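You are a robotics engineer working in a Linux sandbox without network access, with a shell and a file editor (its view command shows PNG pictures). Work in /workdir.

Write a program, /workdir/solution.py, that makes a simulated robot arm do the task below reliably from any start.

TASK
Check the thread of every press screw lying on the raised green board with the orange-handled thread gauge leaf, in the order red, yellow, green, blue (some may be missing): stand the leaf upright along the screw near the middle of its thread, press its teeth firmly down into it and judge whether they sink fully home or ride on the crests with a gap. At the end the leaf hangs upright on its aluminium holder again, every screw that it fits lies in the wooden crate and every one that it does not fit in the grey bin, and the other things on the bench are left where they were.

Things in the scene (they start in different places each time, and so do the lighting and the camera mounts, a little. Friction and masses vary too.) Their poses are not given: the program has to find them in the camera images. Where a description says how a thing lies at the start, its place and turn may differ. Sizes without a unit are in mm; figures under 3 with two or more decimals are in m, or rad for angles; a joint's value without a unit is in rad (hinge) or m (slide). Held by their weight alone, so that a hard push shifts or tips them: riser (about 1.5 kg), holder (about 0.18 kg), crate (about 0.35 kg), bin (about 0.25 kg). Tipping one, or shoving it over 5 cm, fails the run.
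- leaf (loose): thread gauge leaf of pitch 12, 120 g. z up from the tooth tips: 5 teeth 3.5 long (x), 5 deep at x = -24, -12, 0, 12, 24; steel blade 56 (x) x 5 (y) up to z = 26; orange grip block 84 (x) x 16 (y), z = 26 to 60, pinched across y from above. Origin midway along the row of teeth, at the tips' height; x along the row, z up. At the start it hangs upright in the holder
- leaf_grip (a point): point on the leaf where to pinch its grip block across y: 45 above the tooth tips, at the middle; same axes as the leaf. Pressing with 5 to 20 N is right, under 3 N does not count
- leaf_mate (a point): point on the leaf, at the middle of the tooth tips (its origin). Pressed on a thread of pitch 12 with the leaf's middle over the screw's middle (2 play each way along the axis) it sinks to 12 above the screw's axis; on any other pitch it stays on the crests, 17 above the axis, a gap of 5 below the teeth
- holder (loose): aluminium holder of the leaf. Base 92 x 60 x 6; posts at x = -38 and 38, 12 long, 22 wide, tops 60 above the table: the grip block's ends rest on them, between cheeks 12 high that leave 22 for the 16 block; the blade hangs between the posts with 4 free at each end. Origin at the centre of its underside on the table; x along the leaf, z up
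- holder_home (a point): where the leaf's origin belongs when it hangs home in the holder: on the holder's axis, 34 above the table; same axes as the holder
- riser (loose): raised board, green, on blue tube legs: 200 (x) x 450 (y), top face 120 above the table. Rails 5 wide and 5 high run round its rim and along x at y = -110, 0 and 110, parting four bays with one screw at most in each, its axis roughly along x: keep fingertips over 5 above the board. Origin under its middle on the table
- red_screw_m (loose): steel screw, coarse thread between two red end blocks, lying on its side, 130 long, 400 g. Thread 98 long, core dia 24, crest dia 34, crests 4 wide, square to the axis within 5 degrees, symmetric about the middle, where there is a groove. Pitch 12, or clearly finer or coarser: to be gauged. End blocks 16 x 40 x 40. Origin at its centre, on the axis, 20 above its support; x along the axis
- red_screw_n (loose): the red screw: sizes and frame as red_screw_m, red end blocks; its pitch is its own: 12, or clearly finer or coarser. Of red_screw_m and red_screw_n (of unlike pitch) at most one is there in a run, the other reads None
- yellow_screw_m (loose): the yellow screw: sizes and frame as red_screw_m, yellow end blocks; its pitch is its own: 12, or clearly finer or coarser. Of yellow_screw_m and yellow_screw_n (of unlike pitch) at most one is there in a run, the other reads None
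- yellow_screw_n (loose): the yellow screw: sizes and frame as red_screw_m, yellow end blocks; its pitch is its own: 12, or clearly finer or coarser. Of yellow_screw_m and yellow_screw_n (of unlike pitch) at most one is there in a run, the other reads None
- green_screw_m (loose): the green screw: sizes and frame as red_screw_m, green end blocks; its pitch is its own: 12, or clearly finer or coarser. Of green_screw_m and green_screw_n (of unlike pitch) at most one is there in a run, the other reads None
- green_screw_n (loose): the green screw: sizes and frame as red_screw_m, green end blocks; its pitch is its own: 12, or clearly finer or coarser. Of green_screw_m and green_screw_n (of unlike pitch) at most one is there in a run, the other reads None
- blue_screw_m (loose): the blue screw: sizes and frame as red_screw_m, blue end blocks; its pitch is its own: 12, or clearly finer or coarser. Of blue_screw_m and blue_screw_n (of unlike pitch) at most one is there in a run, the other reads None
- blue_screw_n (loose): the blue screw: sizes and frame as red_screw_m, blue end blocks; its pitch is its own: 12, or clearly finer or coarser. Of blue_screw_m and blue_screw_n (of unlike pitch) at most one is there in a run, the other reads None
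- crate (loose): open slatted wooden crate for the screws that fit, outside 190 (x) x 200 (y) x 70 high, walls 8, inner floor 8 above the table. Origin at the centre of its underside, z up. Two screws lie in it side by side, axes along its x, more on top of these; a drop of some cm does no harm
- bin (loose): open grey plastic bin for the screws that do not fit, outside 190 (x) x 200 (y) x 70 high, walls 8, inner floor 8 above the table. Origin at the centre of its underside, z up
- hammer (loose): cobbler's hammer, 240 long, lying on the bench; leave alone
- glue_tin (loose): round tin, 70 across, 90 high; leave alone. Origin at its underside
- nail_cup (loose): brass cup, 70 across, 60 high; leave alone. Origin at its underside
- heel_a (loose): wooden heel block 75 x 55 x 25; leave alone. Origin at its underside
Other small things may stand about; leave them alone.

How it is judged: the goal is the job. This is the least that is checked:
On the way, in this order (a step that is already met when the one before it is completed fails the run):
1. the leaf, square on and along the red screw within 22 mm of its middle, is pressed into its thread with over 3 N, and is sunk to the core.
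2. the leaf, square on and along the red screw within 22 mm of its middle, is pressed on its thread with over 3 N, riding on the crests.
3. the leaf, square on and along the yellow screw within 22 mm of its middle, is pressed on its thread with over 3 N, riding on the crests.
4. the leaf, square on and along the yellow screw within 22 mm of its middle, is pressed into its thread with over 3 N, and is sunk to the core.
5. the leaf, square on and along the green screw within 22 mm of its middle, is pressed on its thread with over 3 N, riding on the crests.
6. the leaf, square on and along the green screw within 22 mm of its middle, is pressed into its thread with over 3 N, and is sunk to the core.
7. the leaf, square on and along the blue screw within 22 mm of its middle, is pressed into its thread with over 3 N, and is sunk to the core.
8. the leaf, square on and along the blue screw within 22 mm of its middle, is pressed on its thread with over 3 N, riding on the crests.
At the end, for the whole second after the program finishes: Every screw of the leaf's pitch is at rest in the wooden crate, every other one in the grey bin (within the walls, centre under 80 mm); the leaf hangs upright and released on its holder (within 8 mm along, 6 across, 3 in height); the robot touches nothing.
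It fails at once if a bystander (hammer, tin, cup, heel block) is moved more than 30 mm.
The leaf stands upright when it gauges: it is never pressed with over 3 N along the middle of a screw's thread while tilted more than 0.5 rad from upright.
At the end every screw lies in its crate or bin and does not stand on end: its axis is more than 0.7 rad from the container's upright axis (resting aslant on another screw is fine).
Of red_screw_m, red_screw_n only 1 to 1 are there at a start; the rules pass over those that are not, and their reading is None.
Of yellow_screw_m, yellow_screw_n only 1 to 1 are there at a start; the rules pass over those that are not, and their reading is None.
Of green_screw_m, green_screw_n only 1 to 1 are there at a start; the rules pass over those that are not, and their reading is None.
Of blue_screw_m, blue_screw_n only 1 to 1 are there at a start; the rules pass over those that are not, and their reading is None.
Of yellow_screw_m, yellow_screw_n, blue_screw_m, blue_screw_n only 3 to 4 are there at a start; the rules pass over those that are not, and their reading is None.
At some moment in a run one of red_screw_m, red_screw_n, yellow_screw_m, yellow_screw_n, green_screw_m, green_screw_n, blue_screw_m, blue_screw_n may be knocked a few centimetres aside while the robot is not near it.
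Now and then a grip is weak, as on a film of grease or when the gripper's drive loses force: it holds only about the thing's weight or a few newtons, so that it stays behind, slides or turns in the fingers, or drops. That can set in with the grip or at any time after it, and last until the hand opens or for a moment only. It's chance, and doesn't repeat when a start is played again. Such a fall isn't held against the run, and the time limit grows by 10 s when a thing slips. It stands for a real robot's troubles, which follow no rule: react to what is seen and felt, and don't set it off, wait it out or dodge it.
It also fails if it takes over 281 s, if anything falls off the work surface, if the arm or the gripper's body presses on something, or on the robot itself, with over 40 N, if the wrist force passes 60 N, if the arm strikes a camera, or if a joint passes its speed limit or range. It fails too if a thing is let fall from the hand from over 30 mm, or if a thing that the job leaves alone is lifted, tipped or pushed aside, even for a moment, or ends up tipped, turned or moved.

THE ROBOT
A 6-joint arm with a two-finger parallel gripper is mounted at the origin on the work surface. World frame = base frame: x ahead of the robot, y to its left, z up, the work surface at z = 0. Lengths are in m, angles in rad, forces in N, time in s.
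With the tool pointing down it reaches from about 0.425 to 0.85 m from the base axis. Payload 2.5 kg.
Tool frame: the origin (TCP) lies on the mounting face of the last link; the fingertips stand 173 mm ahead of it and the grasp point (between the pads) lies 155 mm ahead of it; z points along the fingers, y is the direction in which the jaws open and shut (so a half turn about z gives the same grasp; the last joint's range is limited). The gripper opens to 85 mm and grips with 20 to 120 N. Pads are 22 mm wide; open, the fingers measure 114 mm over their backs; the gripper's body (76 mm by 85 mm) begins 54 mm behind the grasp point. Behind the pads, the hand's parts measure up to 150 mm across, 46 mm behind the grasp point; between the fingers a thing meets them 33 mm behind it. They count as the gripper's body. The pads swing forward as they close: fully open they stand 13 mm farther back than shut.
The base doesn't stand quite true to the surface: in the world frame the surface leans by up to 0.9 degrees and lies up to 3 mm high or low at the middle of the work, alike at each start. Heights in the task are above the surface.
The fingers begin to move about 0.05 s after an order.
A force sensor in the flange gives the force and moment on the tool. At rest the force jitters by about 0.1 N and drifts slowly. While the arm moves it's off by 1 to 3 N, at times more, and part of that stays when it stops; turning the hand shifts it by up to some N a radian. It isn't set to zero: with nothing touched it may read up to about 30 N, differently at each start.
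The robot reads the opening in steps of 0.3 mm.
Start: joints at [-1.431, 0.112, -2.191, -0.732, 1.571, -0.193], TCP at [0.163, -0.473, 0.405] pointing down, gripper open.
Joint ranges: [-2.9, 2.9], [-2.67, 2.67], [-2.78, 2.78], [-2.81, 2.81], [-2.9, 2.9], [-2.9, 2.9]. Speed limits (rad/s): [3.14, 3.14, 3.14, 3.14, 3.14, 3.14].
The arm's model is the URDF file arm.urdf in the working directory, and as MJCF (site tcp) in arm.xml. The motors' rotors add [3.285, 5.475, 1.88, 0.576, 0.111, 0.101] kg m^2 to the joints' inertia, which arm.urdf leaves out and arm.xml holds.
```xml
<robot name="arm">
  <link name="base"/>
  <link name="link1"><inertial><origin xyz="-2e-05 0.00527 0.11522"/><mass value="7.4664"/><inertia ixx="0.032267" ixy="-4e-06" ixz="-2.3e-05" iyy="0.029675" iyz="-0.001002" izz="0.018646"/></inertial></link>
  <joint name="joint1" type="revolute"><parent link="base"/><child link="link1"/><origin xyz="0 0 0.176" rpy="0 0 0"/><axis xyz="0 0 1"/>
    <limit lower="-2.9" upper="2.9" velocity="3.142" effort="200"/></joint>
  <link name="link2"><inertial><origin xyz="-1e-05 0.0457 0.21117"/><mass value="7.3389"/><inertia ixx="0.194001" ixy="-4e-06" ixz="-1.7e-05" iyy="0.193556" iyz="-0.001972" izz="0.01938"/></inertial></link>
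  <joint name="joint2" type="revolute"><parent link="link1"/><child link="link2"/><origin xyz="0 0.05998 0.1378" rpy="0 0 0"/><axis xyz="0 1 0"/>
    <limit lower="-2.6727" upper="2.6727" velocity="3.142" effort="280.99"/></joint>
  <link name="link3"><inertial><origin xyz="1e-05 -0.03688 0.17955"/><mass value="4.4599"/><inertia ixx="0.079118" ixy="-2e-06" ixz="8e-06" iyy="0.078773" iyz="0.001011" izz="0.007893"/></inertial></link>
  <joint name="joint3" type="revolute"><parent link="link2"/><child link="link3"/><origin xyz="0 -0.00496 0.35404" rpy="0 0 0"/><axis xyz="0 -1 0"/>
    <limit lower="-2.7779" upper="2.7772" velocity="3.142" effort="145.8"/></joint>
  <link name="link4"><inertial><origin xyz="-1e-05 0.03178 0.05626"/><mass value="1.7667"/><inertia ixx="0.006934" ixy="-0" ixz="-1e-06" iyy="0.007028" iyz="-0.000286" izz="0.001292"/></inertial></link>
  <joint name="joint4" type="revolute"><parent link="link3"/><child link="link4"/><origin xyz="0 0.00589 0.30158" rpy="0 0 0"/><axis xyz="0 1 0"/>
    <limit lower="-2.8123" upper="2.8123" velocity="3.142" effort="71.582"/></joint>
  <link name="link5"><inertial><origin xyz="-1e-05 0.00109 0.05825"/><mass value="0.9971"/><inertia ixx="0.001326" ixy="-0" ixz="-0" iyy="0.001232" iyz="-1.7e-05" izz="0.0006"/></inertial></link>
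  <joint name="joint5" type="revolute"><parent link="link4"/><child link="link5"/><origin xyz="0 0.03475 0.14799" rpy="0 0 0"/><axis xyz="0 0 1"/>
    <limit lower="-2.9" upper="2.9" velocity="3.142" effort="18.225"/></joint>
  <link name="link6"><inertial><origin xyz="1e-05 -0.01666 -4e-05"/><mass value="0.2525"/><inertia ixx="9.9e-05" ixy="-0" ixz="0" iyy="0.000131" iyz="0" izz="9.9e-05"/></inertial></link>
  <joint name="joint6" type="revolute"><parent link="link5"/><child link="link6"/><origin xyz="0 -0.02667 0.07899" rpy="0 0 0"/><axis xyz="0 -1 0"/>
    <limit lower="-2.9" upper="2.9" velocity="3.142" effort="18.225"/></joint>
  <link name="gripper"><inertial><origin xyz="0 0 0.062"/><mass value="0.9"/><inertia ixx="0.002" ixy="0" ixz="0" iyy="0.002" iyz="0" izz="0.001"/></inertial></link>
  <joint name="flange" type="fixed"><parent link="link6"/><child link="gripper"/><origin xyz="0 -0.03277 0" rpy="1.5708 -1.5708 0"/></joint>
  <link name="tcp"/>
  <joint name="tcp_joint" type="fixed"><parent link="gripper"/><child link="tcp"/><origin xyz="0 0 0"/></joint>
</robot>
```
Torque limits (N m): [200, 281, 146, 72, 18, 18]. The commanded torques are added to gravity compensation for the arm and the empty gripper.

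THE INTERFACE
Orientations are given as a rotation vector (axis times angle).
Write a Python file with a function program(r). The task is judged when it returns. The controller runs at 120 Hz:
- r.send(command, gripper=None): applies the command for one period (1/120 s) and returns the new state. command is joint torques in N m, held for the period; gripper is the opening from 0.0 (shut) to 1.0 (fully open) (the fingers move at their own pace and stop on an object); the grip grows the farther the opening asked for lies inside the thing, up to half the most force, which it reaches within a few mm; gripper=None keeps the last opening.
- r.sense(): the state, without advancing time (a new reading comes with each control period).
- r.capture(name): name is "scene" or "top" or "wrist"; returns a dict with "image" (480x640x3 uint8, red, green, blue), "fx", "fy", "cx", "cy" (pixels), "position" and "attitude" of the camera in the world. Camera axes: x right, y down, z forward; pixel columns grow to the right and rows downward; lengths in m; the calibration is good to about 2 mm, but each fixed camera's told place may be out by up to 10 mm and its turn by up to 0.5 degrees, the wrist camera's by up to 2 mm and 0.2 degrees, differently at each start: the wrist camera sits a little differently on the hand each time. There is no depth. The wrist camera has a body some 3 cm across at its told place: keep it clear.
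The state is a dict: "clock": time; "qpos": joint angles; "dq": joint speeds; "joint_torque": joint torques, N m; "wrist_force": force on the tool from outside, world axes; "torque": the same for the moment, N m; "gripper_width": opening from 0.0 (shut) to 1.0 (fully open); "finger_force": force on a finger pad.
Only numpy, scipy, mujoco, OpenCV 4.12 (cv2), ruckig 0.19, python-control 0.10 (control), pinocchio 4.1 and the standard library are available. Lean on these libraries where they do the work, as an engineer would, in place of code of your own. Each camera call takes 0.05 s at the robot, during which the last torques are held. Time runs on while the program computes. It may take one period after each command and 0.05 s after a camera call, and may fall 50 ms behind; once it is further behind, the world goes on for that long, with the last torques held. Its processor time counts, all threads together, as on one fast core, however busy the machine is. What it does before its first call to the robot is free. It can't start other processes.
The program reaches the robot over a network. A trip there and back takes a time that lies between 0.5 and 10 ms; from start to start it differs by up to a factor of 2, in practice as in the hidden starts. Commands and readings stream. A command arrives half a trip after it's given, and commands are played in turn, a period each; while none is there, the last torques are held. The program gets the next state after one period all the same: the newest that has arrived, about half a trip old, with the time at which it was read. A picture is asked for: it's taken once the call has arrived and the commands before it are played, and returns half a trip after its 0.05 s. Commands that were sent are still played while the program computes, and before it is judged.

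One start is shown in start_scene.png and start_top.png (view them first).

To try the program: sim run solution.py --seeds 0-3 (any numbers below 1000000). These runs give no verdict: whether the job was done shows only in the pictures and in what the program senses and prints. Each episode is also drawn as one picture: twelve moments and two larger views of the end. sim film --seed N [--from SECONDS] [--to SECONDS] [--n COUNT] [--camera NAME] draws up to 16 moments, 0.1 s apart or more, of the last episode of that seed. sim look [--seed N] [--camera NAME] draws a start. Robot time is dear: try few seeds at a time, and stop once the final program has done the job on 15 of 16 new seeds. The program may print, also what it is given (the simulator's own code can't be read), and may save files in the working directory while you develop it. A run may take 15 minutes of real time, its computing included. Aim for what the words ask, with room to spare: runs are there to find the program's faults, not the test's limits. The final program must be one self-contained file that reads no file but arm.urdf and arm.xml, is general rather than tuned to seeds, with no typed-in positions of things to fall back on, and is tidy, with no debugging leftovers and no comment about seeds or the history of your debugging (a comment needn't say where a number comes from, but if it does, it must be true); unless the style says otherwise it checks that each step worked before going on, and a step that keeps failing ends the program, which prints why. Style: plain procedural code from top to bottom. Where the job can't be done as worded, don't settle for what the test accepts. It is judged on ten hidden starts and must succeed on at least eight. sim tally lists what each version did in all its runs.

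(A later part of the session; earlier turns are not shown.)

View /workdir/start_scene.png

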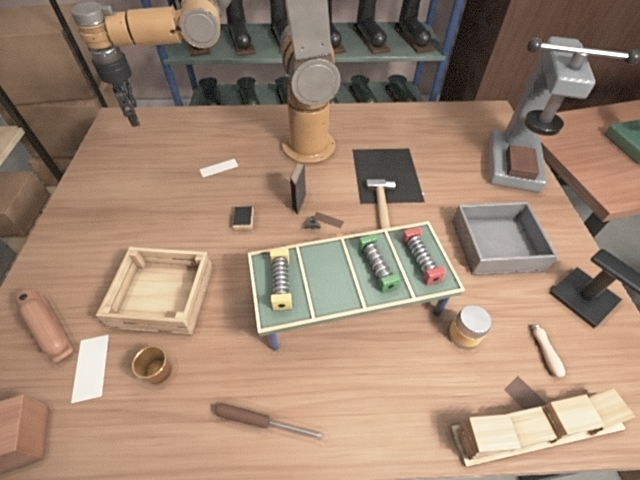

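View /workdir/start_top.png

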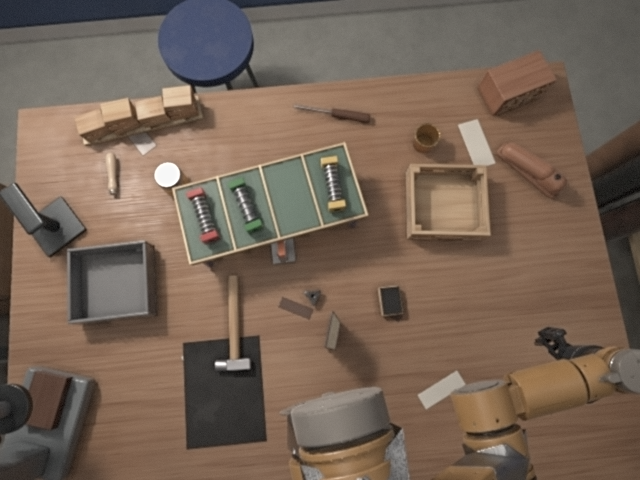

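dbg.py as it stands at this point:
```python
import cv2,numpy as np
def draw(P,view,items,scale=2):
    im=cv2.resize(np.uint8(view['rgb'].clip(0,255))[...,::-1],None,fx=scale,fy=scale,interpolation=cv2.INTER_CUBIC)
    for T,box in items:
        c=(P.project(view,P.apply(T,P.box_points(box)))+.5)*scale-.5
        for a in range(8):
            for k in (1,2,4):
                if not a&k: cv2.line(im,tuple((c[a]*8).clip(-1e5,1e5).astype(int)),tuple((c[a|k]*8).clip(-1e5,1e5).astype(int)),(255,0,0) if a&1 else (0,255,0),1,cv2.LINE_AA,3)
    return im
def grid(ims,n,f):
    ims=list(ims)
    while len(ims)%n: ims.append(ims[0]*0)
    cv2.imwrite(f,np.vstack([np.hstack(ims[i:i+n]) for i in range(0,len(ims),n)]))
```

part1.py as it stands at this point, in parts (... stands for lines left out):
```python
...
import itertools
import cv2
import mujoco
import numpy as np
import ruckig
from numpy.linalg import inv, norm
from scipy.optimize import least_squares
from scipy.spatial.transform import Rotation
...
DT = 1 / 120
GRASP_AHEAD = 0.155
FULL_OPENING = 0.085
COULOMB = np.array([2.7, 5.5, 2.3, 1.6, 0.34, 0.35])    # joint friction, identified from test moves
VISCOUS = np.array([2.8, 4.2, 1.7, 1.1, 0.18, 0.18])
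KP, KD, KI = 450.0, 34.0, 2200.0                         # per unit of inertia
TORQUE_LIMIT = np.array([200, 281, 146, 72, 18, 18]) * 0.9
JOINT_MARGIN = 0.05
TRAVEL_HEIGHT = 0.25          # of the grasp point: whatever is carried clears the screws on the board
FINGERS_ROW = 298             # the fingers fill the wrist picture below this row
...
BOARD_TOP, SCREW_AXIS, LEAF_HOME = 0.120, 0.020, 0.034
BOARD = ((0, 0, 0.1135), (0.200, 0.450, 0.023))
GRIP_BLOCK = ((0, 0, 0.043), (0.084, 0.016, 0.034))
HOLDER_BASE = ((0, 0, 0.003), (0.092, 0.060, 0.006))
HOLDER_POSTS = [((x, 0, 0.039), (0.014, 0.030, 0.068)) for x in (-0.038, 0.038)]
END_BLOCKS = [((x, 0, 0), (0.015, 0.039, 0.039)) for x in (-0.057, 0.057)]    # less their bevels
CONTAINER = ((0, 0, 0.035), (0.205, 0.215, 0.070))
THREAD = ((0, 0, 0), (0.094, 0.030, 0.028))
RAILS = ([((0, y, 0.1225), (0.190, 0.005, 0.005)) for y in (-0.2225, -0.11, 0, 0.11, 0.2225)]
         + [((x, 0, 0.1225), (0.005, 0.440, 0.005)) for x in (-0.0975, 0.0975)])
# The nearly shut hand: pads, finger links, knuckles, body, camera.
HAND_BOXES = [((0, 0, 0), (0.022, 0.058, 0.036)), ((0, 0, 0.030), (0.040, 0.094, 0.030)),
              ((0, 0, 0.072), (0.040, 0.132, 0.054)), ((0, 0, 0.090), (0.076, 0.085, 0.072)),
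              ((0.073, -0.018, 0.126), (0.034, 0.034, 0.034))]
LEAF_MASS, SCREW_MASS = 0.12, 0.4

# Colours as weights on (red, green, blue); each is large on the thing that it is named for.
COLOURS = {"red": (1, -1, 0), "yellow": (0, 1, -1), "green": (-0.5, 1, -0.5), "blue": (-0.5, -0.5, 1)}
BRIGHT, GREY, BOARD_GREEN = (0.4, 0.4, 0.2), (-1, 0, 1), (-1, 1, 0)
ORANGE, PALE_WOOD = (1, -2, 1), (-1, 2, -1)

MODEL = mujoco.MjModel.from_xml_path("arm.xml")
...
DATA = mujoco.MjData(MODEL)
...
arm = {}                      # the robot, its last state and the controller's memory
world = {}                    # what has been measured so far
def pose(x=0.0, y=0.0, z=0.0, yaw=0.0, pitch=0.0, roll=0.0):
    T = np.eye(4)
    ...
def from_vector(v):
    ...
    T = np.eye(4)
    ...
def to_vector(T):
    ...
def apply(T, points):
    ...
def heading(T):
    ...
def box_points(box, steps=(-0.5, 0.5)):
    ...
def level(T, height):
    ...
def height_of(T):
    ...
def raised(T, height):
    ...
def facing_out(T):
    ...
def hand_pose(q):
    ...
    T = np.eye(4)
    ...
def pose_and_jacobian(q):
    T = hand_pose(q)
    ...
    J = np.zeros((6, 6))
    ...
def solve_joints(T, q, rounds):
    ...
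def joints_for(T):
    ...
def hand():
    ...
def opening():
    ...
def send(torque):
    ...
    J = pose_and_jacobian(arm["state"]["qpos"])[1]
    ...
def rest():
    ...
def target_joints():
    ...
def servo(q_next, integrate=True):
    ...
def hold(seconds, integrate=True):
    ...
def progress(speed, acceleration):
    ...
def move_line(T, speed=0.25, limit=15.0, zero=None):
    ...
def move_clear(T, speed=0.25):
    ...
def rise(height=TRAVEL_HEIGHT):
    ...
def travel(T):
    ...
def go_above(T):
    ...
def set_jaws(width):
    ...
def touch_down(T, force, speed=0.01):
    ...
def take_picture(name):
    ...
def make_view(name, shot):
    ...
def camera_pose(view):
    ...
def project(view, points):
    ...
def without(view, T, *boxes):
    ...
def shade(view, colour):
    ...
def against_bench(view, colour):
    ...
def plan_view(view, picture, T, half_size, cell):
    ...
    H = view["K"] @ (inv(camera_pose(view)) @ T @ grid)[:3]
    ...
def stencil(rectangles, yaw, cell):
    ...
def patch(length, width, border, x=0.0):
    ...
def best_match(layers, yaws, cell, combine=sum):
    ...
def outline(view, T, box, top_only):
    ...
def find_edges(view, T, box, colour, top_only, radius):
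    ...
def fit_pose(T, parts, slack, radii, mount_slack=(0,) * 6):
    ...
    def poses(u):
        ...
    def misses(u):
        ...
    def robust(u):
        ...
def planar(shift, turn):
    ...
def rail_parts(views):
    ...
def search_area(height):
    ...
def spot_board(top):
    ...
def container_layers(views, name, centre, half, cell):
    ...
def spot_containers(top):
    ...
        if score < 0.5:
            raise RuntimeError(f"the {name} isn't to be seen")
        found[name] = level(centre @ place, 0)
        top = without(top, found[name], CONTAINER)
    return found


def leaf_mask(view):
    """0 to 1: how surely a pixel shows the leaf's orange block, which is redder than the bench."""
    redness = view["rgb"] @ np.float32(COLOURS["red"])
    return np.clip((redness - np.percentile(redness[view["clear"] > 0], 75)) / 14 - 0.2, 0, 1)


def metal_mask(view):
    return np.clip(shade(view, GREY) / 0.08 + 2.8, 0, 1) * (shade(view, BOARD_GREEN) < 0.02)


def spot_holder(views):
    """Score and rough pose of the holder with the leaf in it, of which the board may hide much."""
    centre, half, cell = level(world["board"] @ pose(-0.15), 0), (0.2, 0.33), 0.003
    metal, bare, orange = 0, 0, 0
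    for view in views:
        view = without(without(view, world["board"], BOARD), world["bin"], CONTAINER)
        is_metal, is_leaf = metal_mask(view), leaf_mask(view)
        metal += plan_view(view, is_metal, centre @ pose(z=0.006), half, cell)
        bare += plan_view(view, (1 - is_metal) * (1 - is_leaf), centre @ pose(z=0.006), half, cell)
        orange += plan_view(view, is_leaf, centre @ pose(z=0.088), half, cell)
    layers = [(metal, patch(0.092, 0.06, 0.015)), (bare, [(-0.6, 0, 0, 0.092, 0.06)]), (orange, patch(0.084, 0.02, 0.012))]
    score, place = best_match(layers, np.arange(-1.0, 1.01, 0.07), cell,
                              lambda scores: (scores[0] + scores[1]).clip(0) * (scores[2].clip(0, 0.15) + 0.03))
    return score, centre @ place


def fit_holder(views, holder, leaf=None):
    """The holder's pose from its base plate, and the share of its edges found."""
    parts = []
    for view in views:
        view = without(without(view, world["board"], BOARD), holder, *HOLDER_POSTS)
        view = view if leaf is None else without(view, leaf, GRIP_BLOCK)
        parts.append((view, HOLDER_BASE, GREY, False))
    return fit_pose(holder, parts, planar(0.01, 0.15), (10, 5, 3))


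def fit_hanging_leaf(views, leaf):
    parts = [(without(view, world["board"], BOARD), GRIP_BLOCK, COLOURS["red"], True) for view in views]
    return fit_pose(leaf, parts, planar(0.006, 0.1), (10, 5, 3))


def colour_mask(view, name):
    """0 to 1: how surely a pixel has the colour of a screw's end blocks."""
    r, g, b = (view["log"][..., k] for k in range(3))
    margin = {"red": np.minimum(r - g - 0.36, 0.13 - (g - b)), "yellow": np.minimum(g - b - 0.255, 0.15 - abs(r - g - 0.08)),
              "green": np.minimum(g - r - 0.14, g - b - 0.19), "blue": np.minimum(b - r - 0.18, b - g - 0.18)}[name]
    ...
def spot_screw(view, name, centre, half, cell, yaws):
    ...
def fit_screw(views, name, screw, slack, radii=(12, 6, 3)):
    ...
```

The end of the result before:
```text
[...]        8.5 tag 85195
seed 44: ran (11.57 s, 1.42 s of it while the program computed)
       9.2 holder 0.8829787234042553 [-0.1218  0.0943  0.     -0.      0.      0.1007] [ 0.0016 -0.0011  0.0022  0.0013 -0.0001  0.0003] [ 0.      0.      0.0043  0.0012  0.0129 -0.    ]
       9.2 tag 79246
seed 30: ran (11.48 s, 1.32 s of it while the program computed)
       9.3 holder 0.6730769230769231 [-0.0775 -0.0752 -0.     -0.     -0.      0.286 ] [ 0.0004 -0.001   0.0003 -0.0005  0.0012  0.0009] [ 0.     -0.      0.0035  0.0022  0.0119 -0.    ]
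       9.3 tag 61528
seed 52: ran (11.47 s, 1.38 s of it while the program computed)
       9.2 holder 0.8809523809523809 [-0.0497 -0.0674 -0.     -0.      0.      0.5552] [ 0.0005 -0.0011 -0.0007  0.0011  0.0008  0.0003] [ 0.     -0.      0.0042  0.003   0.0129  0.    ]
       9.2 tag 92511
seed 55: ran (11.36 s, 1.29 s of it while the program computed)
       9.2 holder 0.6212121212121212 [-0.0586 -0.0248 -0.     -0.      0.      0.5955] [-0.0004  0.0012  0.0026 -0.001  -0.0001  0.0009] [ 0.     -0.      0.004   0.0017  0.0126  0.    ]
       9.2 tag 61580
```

```bash
cd /workdir; python3 - <<'E'
import pickle,cv2,numpy as np
from dbg import grid
ims=[]
for t in [86571,84277,81876,82235,85195,61528,92511,61580]:
    c,L=pickle.load(open(f'd/r_{t}.pkl','rb'))
    ims.append(np.hstack([c[-2]['image'][:330,:330,::-1],c[-1]['image'][:330,:330,::-1],cv2.resize(c[2]['image'][170:420,130:500,::-1],(300,330))]))
grid(ims,2,'m1.png')
E
```

View /workdir/m1.png

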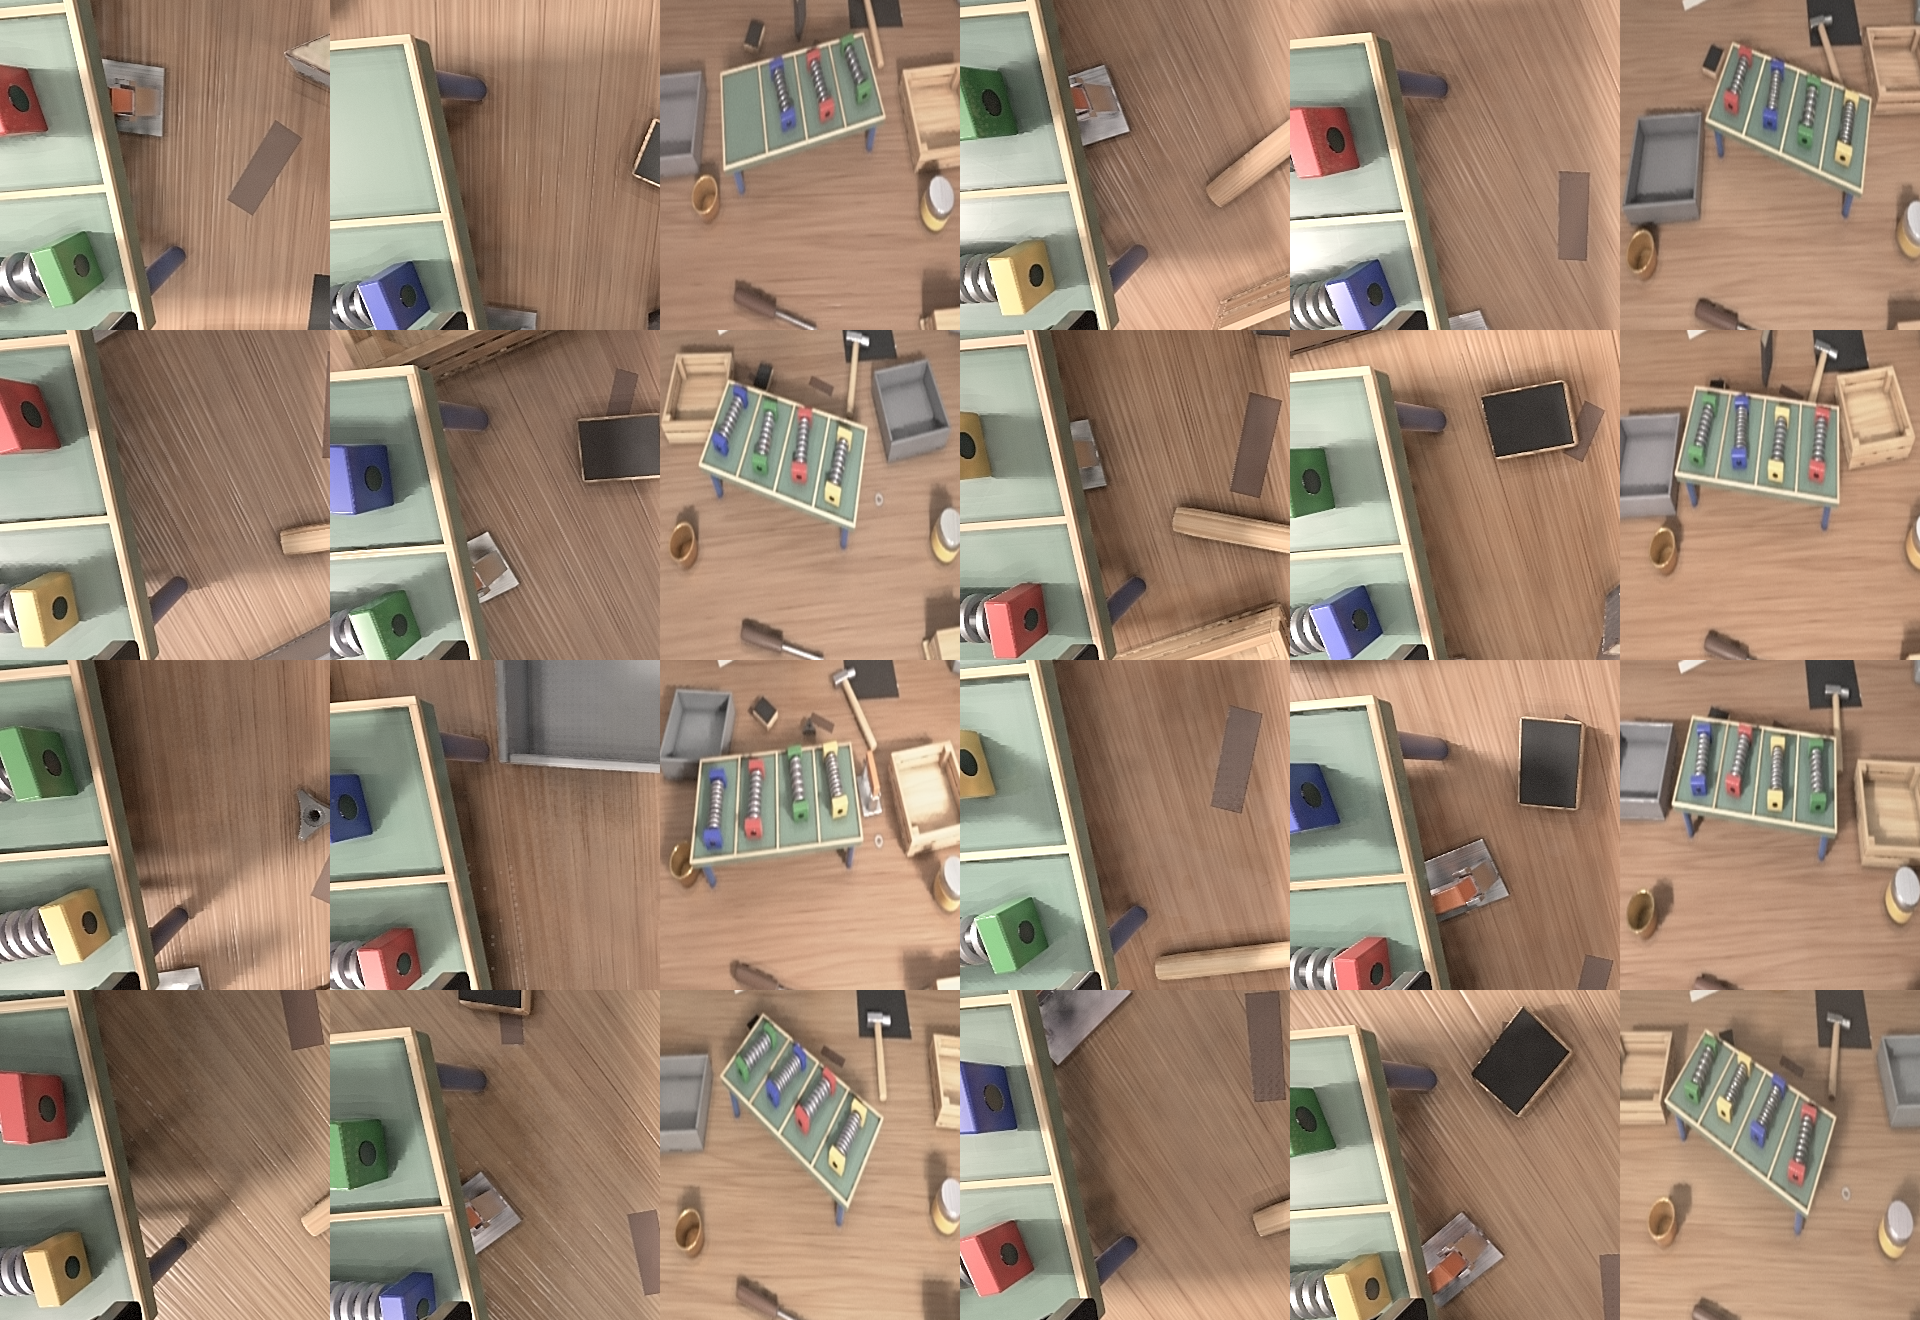

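```bash
cd /workdir; python3 - <<'E'
s=open('part1.py').read()
a=s.index('def leaf_mask'); b=s.index('def fit_holder')
s=s[:a]+'''def leaf_mask(view):
    """0 to 1: how surely a pixel shows the leaf's orange block, in shade or in light that burns it out."""
    red, green, blue = (view["rgb"][..., k] for k in range(3))
    shaded = (shade(view, COLOURS["red"]) - 0.33) / 0.06
    lit = (red - green - 55) / 10
    return np.clip(np.maximum(shaded, lit), 0, 1) * (shade(view, COLOURS["yellow"]) > 0.13)


def metal_mask(view):
    """0 to 1: how surely a pixel shows something grey and light."""
    grey = np.clip(shade(view, GREY) / 0.08 + 2.8, 0, 1) * (shade(view, GREY) < 0.1) * (shade(view, BOARD_GREEN) < 0.02)
    return grey * np.clip(against_bench(view, (0, 0, 1)) / 0.1 + 2.7, 0, 1)


def spot_holder(views):
    """Rough pose of the holder with the leaf in it, of which the board may hide much."""
    centre, half, cell = level(world["board"] @ pose(-0.15), 0), (0.2, 0.36), 0.003
    metal, bare, orange = 0, 0, 0
    for view in views:
        view = without(without(view, world["board"], BOARD), world["bin"], CONTAINER)
        is_metal, is_leaf = metal_mask(view), leaf_mask(view)
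        metal += plan_view(view, is_metal, centre @ pose(z=0.006), half, cell)
        bare += plan_view(view, (1 - is_metal) * (1 - is_leaf), centre @ pose(z=0.006), half, cell)
        orange += plan_view(view, is_leaf, centre @ pose(z=0.088), half, cell)
    layers = [(metal, patch(0.092, 0.06, 0.015)), (bare, [(-0.6, 0, 0, 0.092, 0.06)]), (orange, patch(0.084, 0.02, 0.012))]
    score, place = best_match(layers, np.arange(-1.0, 1.01, 0.07), cell)
    return score, centre @ place


def bare_bench(views):
    """Map round the board of the cells in which some view sees the bare bench top."""
    bare = 0
    for view in views:
        brightness = shade(view, BRIGHT)
        like_bench = ((abs(against_bench(view, GREY)) < 0.17) & (abs(against_bench(view, PALE_WOOD)) < 0.06)
                      & (brightness - cv2.medianBlur(np.uint8(brightness * 40), 51) / 40 < 0.22))
        bare = np.maximum(bare, plan_view(without(view, world["board"], BOARD), like_bench, world["board"], MAP_HALF, MAP_CELL))
    return bare > 0.5


'''+s[b:]
s=s.replace("LEAF_MASS, SCREW","MAP_HALF, MAP_CELL = (0.3, 0.34), 0.002\nLEAF_MASS, SCREW")
open('part1.py','w').write(s)
E
cat > t10.py <<'E'
import part1 as P
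from part1 import *
from dbg import *
import pickle,time
np.set_printoptions(precision=4,suppress=True,linewidth=160)
ims=[];ims2=[]
for t in [86571,84277,81876,82235,85195,79246,61528,92511,61580,54199,49674,55879]:
    c,L=pickle.load(open(f'd/r_{t}.pkl','rb')); world.clear(); world.update(bench=np.eye(4),mount_error=np.eye(4))
    top=make_view('top',c[1]); k=3 if c[2]['name']=='scene' else 2
    W=[make_view('wrist',x) for x in c[k:k+5]]
    B0=spot_board(top); world['board']=B0; world.update(spot_containers(top)); B,q=fit_pose(B0,rail_parts(W[:1]),(.02,.02,.005,0,0,.1),(24,12,5)); B,q=fit_pose(B,rail_parts(W),(.02,.02,.01,.02,.02,.1),(12,6,3,2),[.002]*3+[.003]*3)
    world.update(board=B,bench=B@inv(pose(B[0,3],B[1,3],0,heading(B)))); top['told']=B@inv(B0)@top['told']; world['bin']=B@inv(B0)@world['bin']
    V=W[-2:]+[top]
    sc,H0=spot_holder(V); r=[fit_holder(V,H0@pose(x),H0@pose(x,0,.034)) for x in (-.008,0,.008,.016,.024)]; H,q=max(r,key=lambda a:a[1])
    print(t,round(sc,2),[round(float(a[1]),2) for a in r],to_vector(inv(B)@H)[[0,1,5]],to_vector(inv(H)@H0)[[0,1,5]],'overlap',apply(inv(B)@H,box_points(GRIP_BLOCK))[:,0].max()+.1)
    if k==3:
        sc=make_view('scene',c[2]); Bs,q=fit_pose(B,rail_parts([sc]),planar(.02,.05),(8,4,3)); sc['told']=B@inv(Bs)@sc['told']; print('   scene',q)
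        m=bare_bench([top,sc]); 
        a=np.dstack([plan_view(top,top['rgb'][...,j],B,MAP_HALF,MAP_CELL) for j in (2,1,0)]).astype(np.uint8); a[~m,2]=255
        for x in (-.08,.08):
            for y in (-.2,.2): cv2.circle(a,(int(170+y/.002),int(150+x/.002)),6,(255,0,0))
        ims.append(cv2.resize(a[::-1,::-1],None,fx=1.8,fy=1.8))
        if len(ims2)<3:
            legs=[(B,((x,y,.05),(.022,.022,.1))) for x in (-.08,.08) for y in (-.2,.2)]
            ims2+=[draw(P,W[-1],legs,3)[100:700,200:800],draw(P,sc,legs,3)[600:1200,600:1200],draw(P,W[-2],legs,3)[500:1100,200:800]]
grid(ims,3,'m1.png');grid(ims2,3,'m2.png')
E
python3 t10.py
```

View /workdir/m1.png

View /workdir/m2.png

```text
86571 0.14 [0.47, 0.58, 0.77, 0.81, 0.58] [-0.0545  0.0426 -0.2184] [-0.0118 -0.0002 -0.0116] overlap 0.08826215516785105
   scene 0.9478672985781991
84277 0.13 [0.92, 0.66, 0.74, 0.4, 0.3] [-0.0484  0.0601  0.2058] [-0.0025  0.0005  0.0542] overlap 0.09430227730781975
   scene 0.9516908212560387
81876 0.07 [0.32, 0.5, 0.65, 0.15, 0.15] [-0.043  -0.052   0.3754] [-0.0026 -0.0012 -0.0454] overlap 0.0989642176746699
   scene 0.9583333333333334
82235 0.04 [0.37, 0.7, 0.71, 0.05, 0.0] [-0.0264  0.0727  0.095 ] [-0.0037 -0.0004  0.025 ] overlap 0.11619788588873055
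   scene 0.966824644549763
85195 0.41 [0.25, 0.3, 0.35, 0.25, 0.35] [-0.0489  0.2866  0.0564] [-0.008   0.0019 -0.0064] overlap 0.09348163817896102
   scene 0.9452054794520548
79246 1.26 [0.6, 0.87, 0.83, 0.58, 0.59] [-0.1217  0.0943  0.101 ] [-0.0044 -0.0008  0.019 ] overlap 0.020851128486297887
   scene 0.9428571428571428
61528 0.26 [0.62, 0.7, 0.78, 0.75, 0.65] [-0.0774 -0.0752  0.2856] [-0.0072 -0.0009 -0.0956] overlap 0.06519396365310623
   scene 0.9761904761904762
92511 0.09 [0.86, 0.79, 0.86, 0.4, 0.45] [-0.0498 -0.0674  0.5528] [-0.0018 -0.0007 -0.0128] overlap 0.09013379101933619
   scene 0.967741935483871
61580 0.24 [0.38, 0.43, 0.5, 0.59, 0.5] [-0.0587 -0.0248  0.5901] [-0.0139  0.003   0.0199] overlap 0.08061788597586436
   scene 0.9452054794520548
54199 0.12 [0.37, 0.42, 0.53, 0.42, 0.16] [-0.0648 -0.0663  0.0488] [-0.0042  0.0005  0.0012] overlap 0.07755254400329994
49674 0.93 [0.49, 0.71, 0.76, 0.66, 0.66] [-0.0976  0.0657 -0.0191] [-0.0044  0.0002 -0.0009] overlap 0.04449577898355631
55879 1.67 [0.8, 0.74, 0.74, 0.54, 0.49] [-0.188   0.0964 -0.0113] [-0.0009 -0.0004 -0.0087] overlap -0.045958222844058705
```

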